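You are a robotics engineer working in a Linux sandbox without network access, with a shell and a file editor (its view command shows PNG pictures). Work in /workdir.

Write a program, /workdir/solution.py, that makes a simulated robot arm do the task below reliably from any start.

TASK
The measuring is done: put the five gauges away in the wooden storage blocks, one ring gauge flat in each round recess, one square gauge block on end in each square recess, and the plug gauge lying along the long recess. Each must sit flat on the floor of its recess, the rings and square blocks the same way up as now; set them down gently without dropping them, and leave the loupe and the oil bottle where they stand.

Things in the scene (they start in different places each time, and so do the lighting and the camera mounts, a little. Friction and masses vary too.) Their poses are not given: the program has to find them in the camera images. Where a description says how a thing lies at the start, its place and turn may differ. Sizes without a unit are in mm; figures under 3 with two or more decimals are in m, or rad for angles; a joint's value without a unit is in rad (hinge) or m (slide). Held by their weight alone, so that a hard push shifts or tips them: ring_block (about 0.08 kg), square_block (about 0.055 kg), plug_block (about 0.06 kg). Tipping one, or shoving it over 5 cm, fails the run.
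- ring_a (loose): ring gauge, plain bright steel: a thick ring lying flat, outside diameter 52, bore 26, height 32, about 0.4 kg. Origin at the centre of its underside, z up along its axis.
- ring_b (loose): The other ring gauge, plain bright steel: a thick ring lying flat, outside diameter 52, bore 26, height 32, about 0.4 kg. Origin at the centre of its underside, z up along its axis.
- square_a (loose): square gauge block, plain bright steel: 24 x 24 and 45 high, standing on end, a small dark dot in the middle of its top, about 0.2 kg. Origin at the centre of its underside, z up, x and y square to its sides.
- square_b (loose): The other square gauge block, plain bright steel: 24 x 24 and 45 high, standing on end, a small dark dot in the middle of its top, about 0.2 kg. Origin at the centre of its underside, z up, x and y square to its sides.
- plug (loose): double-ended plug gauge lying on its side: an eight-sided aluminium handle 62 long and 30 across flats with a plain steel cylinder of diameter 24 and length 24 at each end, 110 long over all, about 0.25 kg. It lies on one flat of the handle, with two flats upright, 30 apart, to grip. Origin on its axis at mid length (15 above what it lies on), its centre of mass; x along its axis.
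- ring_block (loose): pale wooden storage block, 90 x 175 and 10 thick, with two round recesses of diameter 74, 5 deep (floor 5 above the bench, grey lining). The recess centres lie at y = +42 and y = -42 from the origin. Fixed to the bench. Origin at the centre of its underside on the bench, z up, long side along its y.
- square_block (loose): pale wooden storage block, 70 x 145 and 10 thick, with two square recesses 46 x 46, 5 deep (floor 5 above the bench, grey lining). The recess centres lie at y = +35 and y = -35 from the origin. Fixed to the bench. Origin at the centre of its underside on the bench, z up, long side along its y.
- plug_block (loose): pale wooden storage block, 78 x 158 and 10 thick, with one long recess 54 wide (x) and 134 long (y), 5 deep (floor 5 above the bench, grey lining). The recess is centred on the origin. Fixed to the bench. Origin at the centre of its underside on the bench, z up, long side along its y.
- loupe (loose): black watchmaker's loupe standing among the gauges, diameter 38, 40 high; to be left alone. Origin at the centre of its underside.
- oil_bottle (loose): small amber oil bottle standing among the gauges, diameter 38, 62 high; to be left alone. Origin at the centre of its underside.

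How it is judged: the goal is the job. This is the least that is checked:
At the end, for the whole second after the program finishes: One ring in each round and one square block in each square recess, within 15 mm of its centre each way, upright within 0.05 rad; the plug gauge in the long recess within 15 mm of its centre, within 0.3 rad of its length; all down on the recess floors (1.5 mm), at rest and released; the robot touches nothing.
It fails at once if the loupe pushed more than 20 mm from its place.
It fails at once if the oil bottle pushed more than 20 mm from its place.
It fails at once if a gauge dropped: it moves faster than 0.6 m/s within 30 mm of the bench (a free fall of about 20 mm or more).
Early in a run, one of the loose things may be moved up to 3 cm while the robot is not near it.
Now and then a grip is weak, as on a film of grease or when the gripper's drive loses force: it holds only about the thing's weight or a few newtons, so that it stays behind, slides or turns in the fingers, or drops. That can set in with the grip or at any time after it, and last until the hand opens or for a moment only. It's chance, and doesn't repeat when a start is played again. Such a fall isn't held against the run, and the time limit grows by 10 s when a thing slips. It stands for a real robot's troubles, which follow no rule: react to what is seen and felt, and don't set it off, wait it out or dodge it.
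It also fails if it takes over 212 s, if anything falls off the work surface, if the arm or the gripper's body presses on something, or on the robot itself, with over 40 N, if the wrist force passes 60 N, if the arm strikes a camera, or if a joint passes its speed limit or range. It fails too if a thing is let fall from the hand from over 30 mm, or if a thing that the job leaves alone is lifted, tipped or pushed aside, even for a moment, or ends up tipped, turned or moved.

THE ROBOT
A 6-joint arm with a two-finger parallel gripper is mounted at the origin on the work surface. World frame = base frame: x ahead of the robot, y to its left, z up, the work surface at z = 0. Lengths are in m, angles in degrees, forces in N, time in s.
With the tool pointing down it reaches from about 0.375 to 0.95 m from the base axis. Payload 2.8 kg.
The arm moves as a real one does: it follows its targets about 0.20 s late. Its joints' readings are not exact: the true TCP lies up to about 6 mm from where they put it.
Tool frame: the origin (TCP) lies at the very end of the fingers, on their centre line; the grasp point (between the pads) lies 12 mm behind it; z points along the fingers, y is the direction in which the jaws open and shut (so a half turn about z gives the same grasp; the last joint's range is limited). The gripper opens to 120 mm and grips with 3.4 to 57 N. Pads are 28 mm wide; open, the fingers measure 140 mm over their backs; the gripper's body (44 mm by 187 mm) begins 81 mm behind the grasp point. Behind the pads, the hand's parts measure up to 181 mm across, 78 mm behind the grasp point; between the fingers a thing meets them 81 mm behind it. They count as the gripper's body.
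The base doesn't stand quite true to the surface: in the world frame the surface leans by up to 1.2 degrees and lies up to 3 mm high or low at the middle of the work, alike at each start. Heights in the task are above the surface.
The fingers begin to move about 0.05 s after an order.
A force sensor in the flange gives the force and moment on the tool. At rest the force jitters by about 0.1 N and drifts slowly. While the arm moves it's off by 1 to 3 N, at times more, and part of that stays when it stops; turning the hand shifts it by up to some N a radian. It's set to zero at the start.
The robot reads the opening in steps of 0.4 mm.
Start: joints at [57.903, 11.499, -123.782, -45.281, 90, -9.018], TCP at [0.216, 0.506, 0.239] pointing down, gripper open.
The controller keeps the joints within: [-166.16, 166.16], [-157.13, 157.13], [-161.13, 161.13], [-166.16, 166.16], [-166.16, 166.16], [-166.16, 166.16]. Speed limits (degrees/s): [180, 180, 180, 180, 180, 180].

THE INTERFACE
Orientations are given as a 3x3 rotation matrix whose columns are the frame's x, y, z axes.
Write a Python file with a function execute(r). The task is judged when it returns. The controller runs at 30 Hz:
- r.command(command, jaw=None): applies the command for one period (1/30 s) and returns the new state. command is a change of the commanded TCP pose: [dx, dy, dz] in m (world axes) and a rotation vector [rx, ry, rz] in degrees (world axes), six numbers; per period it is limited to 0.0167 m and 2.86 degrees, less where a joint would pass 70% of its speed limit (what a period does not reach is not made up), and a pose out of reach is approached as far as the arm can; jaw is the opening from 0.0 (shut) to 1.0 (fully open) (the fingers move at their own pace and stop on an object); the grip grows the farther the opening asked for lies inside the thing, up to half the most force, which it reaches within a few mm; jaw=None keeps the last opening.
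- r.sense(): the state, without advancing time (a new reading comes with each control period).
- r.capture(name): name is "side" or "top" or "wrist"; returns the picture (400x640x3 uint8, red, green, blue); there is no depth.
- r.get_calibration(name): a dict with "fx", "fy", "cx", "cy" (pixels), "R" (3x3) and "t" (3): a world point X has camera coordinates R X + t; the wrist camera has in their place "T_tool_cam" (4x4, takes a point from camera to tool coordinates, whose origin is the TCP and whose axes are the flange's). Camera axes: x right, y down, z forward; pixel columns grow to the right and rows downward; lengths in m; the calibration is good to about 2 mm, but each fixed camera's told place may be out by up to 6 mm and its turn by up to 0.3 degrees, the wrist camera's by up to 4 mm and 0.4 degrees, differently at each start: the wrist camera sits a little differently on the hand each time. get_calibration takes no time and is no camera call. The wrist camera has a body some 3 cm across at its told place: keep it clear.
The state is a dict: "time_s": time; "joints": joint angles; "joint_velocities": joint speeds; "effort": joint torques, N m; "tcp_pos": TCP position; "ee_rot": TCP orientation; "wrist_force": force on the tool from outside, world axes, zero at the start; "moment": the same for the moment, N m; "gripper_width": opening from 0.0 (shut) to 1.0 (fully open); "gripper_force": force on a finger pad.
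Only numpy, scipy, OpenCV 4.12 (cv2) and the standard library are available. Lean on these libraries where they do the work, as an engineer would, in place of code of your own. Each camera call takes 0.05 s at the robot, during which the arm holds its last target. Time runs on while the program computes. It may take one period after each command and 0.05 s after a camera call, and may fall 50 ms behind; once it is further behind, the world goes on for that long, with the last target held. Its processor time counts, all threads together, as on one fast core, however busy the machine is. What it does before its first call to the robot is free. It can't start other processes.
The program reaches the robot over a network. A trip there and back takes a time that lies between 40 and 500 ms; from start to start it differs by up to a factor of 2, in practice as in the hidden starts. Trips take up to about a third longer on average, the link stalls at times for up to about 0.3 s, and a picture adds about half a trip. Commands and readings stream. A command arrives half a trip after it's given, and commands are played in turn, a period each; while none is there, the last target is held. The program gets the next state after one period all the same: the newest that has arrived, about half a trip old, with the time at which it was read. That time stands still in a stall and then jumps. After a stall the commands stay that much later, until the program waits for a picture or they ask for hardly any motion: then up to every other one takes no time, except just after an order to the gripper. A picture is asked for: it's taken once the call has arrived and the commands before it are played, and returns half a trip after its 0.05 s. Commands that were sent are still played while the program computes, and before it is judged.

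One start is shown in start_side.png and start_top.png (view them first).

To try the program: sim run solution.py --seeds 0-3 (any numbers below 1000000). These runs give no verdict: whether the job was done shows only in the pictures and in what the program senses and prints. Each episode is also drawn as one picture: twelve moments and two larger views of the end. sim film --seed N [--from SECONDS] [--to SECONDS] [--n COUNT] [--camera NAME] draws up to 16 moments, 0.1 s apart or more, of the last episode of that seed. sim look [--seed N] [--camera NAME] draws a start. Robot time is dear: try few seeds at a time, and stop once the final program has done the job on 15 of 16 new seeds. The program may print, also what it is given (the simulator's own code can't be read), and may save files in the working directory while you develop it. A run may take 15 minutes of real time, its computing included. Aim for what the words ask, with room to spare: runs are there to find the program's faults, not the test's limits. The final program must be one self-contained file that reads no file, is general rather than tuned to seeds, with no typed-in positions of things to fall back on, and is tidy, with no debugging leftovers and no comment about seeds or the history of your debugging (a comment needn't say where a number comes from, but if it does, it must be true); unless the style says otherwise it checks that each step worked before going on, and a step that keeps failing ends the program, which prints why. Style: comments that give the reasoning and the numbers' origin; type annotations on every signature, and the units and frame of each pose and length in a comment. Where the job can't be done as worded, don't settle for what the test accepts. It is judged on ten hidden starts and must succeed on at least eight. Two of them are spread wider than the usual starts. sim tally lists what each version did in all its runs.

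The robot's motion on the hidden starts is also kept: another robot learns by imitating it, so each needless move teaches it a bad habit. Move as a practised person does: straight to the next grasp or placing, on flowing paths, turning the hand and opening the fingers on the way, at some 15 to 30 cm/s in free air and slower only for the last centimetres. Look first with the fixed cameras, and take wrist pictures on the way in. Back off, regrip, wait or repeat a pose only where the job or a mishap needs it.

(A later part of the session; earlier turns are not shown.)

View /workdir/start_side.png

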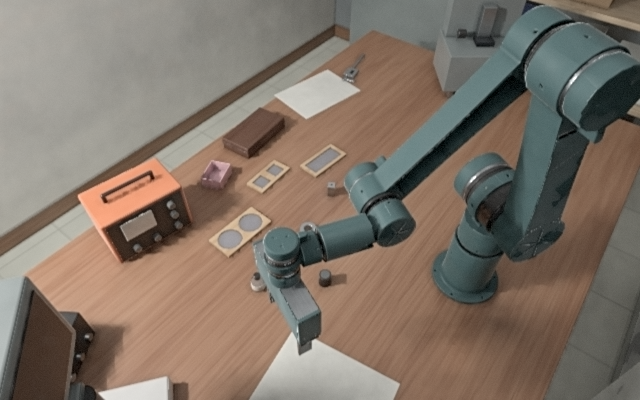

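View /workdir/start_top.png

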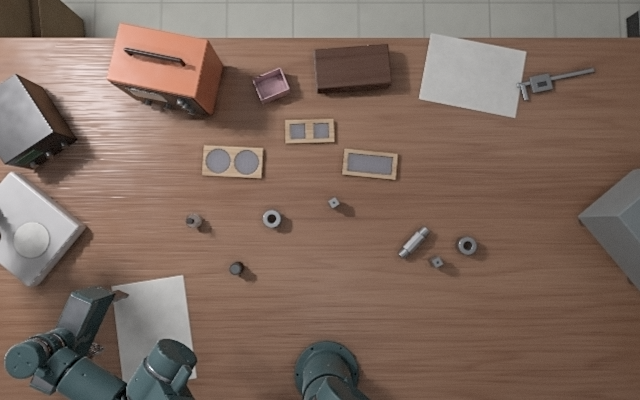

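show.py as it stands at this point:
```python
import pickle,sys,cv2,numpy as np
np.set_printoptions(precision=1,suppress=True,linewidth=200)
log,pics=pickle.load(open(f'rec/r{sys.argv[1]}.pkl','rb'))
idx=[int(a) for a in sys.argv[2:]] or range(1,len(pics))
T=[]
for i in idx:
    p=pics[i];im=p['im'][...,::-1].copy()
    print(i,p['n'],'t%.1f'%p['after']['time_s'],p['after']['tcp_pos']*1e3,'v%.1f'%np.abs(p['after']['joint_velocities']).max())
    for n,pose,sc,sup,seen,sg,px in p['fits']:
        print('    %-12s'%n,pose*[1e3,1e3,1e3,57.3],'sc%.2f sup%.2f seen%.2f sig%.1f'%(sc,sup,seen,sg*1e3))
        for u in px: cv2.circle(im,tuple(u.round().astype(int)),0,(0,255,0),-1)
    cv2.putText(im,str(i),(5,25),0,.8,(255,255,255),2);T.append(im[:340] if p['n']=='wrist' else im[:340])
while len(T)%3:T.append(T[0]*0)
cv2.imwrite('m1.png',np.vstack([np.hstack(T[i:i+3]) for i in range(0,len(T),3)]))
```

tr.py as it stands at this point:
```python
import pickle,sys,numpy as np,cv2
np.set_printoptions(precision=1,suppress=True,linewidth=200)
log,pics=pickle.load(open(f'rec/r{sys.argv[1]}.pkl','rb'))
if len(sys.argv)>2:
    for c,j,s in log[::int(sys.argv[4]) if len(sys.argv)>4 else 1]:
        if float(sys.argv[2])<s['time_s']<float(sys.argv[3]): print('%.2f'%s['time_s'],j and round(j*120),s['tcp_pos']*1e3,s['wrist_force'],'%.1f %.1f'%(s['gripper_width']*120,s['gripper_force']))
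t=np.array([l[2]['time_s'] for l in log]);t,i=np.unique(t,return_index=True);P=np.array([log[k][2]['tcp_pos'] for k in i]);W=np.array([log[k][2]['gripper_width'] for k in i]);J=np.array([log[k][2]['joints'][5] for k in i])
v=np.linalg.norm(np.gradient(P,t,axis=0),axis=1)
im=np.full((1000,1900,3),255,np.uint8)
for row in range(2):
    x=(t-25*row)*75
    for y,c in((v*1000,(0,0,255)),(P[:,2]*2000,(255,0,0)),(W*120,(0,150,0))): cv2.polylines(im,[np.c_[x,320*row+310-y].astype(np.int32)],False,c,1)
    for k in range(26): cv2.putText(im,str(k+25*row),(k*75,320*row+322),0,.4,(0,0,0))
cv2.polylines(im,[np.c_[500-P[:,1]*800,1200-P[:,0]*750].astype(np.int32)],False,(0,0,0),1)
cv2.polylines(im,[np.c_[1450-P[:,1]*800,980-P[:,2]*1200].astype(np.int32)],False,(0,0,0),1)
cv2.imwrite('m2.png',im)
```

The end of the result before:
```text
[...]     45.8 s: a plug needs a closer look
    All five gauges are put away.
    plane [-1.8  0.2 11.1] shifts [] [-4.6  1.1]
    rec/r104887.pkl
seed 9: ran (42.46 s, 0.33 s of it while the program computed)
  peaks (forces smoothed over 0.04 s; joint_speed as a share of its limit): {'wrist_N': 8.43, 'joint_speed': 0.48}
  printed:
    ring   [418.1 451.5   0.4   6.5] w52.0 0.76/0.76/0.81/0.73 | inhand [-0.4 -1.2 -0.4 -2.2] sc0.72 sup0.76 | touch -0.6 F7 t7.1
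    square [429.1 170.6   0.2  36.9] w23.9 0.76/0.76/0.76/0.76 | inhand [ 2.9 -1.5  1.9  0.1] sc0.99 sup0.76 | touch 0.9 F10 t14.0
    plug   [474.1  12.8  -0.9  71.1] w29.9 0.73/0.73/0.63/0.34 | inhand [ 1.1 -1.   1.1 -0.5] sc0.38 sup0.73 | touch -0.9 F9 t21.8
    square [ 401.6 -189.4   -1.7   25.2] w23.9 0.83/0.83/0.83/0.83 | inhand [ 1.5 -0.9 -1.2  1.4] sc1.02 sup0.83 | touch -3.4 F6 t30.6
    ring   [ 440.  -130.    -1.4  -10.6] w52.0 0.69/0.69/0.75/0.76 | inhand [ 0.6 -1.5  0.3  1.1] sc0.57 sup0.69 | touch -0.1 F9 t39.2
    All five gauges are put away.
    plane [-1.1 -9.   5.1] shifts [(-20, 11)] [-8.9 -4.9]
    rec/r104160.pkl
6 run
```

```bash
cd /workdir; python3 show.py 101458 1 2 3 4 5 6 | grep -v block; cp m1.png m3.png; python3 show.py 104887 11 12 13;cp m1.png m4.png; python3 show.py 101465 9 10 11 12 13 14;  python3 tr.py 101465 35.5 41.5 3; python3 -c "
import cv2,numpy as np
cv2.imwrite('m1.png',np.vstack([cv2.imread(f) for f in ('m3.png','m4.png','m1.png')]))"
```

View /workdir/m1.png

```text
1 wrist t2.5 [433.7 454.8 103.8] v0.4
    plug         [432.4 451.3  -2.1  45.8] sc1.39 sup0.86 seen1.00 sig0.8
2 wrist t7.1 [538.3 -30.8  42.9] v0.4
    plug         [539.  -31.4  34.   82.4] sc0.42 sup0.74 seen0.65 sig0.5
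3 wrist t10.5 [460.9 112.7  96.6] v0.5
    ring         [461.1 110.8  -3.3 -12.1] sc2.41 sup0.95 seen1.00 sig46.2
    plug         [541.  -31.3   1.5  84. ] sc0.66 sup0.80 seen1.00 sig0.7
    square       [344.2 180.   -1.9  73.1] sc0.76 sup0.39 seen0.45 sig31.5
    oil bottle   [365.2  99.6  -1.4   3.2] sc0.65 sup0.66 seen0.79 sig9.6
4 wrist t14.1 [617.9 247.7  43.4] v0.6
    ring         [619.4 247.4  31.3   7.5] sc0.86 sup0.78 seen0.74 sig23.9
5 wrist t17.7 [389.  200.8  99.3] v0.6
    square       [385.9 198.8  -4.6  30. ] sc2.83 sup0.88 seen1.00 sig3.7
6 wrist t22.6 [ 591.7 -309.3   47.8] v0.5
    square       [ 592.5 -309.5   30.3  -12.3] sc1.17 sup0.82 seen0.42 sig2.5
    square       [ 540.5 -282.8   -4.9   57. ] sc0.69 sup0.55 seen0.50 sig8.1
11 wrist t45.8 [504.2 338.5 101.9] v0.2
12 top t46.2 [504.2 338.5 101.9] v1.6
    ring         [ 681.1 -151.6    1.2   -0. ] sc1.30 sup1.00 seen1.00 sig215.9
    ring         [ 692.8 -235.8    0.2    0.4] sc1.34 sup1.00 seen1.00 sig217.9
    plug         [593.7  62.3 101.1  85.1] sc0.41 sup0.47 seen1.00 sig15.9
    square       [509.7 340.5   2.8  -5. ] sc1.94 sup0.88 seen1.00 sig3.6
    square       [508.3 269.5   9.8  -3.9] sc1.68 sup0.90 seen1.00 sig3.1
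13 wrist t48.5 [593.1  62.7  97.8] v0.2
    ring block   [ 678.7 -190.7   -2.7 -172.9] sc1.34 sup0.80 seen0.69 sig0.5
    plug block   [594.7  63.8  -0.2  -6.4] sc2.44 sup0.75 seen0.97 sig0.5
    plug         [587.9  65.1   4.1  84.4] sc0.87 sup0.46 seen1.00 sig1.1
    plug         [599.   63.7   3.1  83.2] sc0.63 sup0.85 seen1.00 sig0.6
9 wrist t35.0 [ 450.6 -261.2   96.5] v0.3
    plug block   [ 638.6 -293.6  -18.1   -5.5] sc0.98 sup0.98 seen0.39 sig3.7
    ring         [ 451.  -262.9   -5.3    8.9] sc2.45 sup1.00 seen1.00 sig37.6
10 wrist t40.0 [568.2 329.8  62.4] v1.5
    ring         [571.6 330.5  50.4 -12.2] sc0.65 sup0.86 seen0.74 sig33.6
    ring block   [567.  287.1   0.1  -6.7] sc1.59 sup0.87 seen0.68 sig0.3
    square block [ 653.3   48.4   -1.  -171.7] sc0.74 sup0.79 seen0.34 sig1.0
    ring         [565.1 246.5   3.7  -2.6] sc1.34 sup0.90 seen1.00 sig21.7
11 wrist t42.6 [572.6 330.3 100.1] v0.3
    ring block   [566.4 286.3  -0.2  -6.7] sc2.04 sup0.91 seen0.86 sig0.3
    square block [ 652.9   47.4   -1.3 -171.6] sc1.14 sup0.79 seen0.57 sig0.9
    ring         [563.4 244.5  -0.9  -4.8] sc0.57 sup1.00 seen0.49 sig19.1
    ring         [572.  332.9  -0.6   0.7] sc1.70 sup0.97 seen1.00 sig22.7
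    ring         [573.7 332.6   4.8  -7.7] sc1.31 sup0.96 seen1.00 sig48.7
12 wrist t43.3 [571.4 329.7  99. ] v0.2
13 top t43.8 [572.4 330.   99.7] v0.3
    ring         [573.9 332.7   5.   -8.1] sc1.29 sup0.94 seen1.00 sig44.8
    plug         [ 647.3 -290.3   22.4   84.7] sc0.37 sup0.68 seen1.00 sig13.3
    square       [652.7  77.2   3.9  -2. ] sc0.74 sup0.38 seen1.00 sig87.4
    square       [660.8  12.9   3.4  10.8] sc0.94 sup0.65 seen1.00 sig75.4
14 wrist t45.8 [648.5  84.9  97.6] v0.7
    ring block   [566.8 285.    1.6  -6.7] sc1.08 sup0.76 seen0.45 sig1.0
    square block [ 652.1   48.2   -0.8 -171.6] sc2.18 sup0.81 seen0.90 sig0.5
    square       [658.1  14.1   0.6   7.7] sc1.06 sup0.96 seen0.68 sig4.8
    square       [648.8  80.6  -1.7   6.7] sc1.71 sup0.80 seen1.00 sig4.0
    square       [649.7  80.7   0.8   6.2] sc1.17 sup0.75 seen1.00 sig3.9
    fallen square [640.4  80.9  -2.4  99. ] sc1.33 sup0.70 seen1.00 sig3.0
    fallen square [648.   48.   -9.9   7.5] sc0.58 sup0.91 seen1.00 sig2.5
35.57 None [ 450.2 -262.9   87.4] [-0.4 -1.6  0.7] 75.9 0.0
35.67 None [ 449.5 -262.3   73.8] [-1.3 -1.5  1.3] 75.9 0.0
35.77 None [ 449.4 -262.3   55.7] [-0.2 -1.4 -0.2] 75.9 0.0
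35.88 None [ 449.1 -262.1   36.4] [-0.3 -2.1  0.6] 75.9 0.0
35.98 None [ 448.7 -261.7   22.5] [-0.8 -1.6 -0.4] 75.9 0.0
36.07 None [ 448.4 -261.5   12.7] [-0.2 -1.6 -0.5] 75.9 0.0
36.17 None [ 449.  -261.9    7.9] [ 0.4 -1.8  0.6] 75.9 0.0
36.27 None [ 449.9 -262.7    7.6] [-0.5 -1.2  0.5] 75.9 0.0
36.36 None [ 450.3 -263.2    7.9] [-0.3 -1.3  0.6] 72.9 0.0
36.48 None [ 450.3 -263.5    8. ] [-1.  -2.1  1.3] 50.5 28.5
36.58 None [ 450.3 -263.5    8. ] [-1.2 -1.6  1.9] 50.5 28.5
36.68 None [ 450.3 -263.5    8. ] [-1.  -1.6  2.2] 50.5 28.5
36.77 None [ 450.3 -263.5    8. ] [-1.3 -1.6  2.1] 50.5 28.5
36.88 None [ 450.3 -263.5    8. ] [-0.8 -2.   0.2] 50.5 28.5
36.98 None [ 449.8 -262.9   11.4] [-1.1 -0.  -7.1] 50.5 28.5
37.07 None [ 452.2 -265.2   24.9] [ 1.7 -3.8 -4.2] 50.5 28.5
37.18 None [ 452.1 -264.9   45.6] [-0.2 -2.  -4.9] 50.5 28.5
37.27 None [ 452.9 -262.9   62.4] [-1.1 -4.  -4.2] 50.5 28.5
37.38 None [ 456.  -250.9   80.2] [-0.6 -2.3 -4.4] 50.5 28.5
37.46 None [ 459.6 -235.2   88.5] [-1.2 -2.6 -4.7] 50.5 28.5
37.57 None [ 464.7 -208.3   91.8] [-1.  -2.5 -4.6] 50.5 28.5
37.67 None [ 468.6 -177.4   89.5] [-0.3 -1.5 -2.3] 50.5 27.7
37.78 None [ 474.3 -148.    89. ] [ 0.8 -0.5 -4.5] 50.5 28.5
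37.88 None [ 480.2 -121.2   89.2] [ 0.6 -3.2 -2.6] 50.5 28.5
37.98 None [485.6 -94.3  89.1] [-0.6 -2.1 -4.6] 50.5 28.5
38.07 None [489.6 -71.7  89.2] [-0.7 -1.6 -3.9] 50.5 28.5
38.16 None [492.7 -46.5  89.2] [-1.1 -2.2 -4.4] 50.5 28.5
38.27 None [500.7 -15.7  91.6] [-0.9 -2.  -2.7] 50.5 28.5
38.37 None [506.3   8.9  92.9] [ 0.7 -1.9 -3.9] 50.5 28.5
38.47 None [511.8  35.7  93. ] [-0.1 -2.  -4.6] 50.5 28.5
38.58 None [518.1  67.1  92.9] [ 0.7 -2.2 -4.8] 50.5 28.5
38.67 None [523.1  91.7  92.8] [ 0.6 -2.4 -3.6] 50.5 28.5
38.77 None [528.5 118.5  92.7] [-0.2 -2.2 -4.1] 50.5 28.5
38.88 None [534.4 147.6  92.6] [ 0.  -1.6 -5.2] 50.5 28.5
38.96 None [538.4 167.8  92.5] [-0.7 -1.9 -5.7] 50.5 28.5
39.08 None [544.7 199.1  92.3] [ 0.4 -1.4 -4.1] 50.5 28.5
39.17 None [550.2 225.9  92.1] [ 0.5 -1.5 -3.1] 50.5 28.5
39.28 None [556.1 255.1  91.9] [-0.2 -1.5 -3.7] 50.5 28.5
39.37 None [561.  277.1  90.6] [-0.6 -0.9 -2.3] 50.5 28.5
39.48 None [565.9 301.5  84.1] [-0.5 -1.3 -3.9] 50.5 28.5
39.58 None [568.  316.8  74.3] [-0.4 -1.9 -4.2] 50.5 28.5
39.67 None [567.8 325.   65.1] [ 0.3 -1.  -4.8] 50.5 28.5
40.15 None [568.4 330.3  62.8] [ 0.1 -1.6 -4.4] 50.5 28.5
40.24 None [568.3 330.4  62.8] [ 0.2 -1.7 -4.4] 50.5 28.5
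40.34 None [568.9 330.7  63.2] [-0.  -2.3 -4.5] 50.5 28.5
40.44 None [570.1 331.3  63.8] [-0.6 -2.2 -4.6] 50.5 28.5
40.53 None [570.8 331.6  61.7] [ 0.1 -2.1 -3.3] 50.5 28.5
40.64 None [569.7 331.1  52. ] [-1.2 -2.1 -3.1] 50.5 28.5
40.74 None [567.  330.2  38.3] [-0.7 -1.6 -3.5] 50.5 28.5
40.84 None [566.3 329.9  26.9] [-0.1 -2.2 -5.5] 50.5 28.5
40.93 None [567.4 330.3  20.7] [ 0.5 -1.7 -4.4] 50.5 28.5
41.04 None [570.5 331.6  19.8] [-2.2 -2.9  6.3] 50.5 28.5
41.13 None [571.7 331.8  19.7] [-3.9 -3.5 11.7] 50.5 28.5
41.24 None [572.8 332.   19.7] [-3.8 -3.8 14.6] 50.5 28.5
41.35 None [572.9 332.   19.7] [-3.3 -2.9 12.5] 50.5 28.5
41.43 None [571.8 331.4  19.5] [-0.4 -2.1  0.5] 56.4 0.0
```

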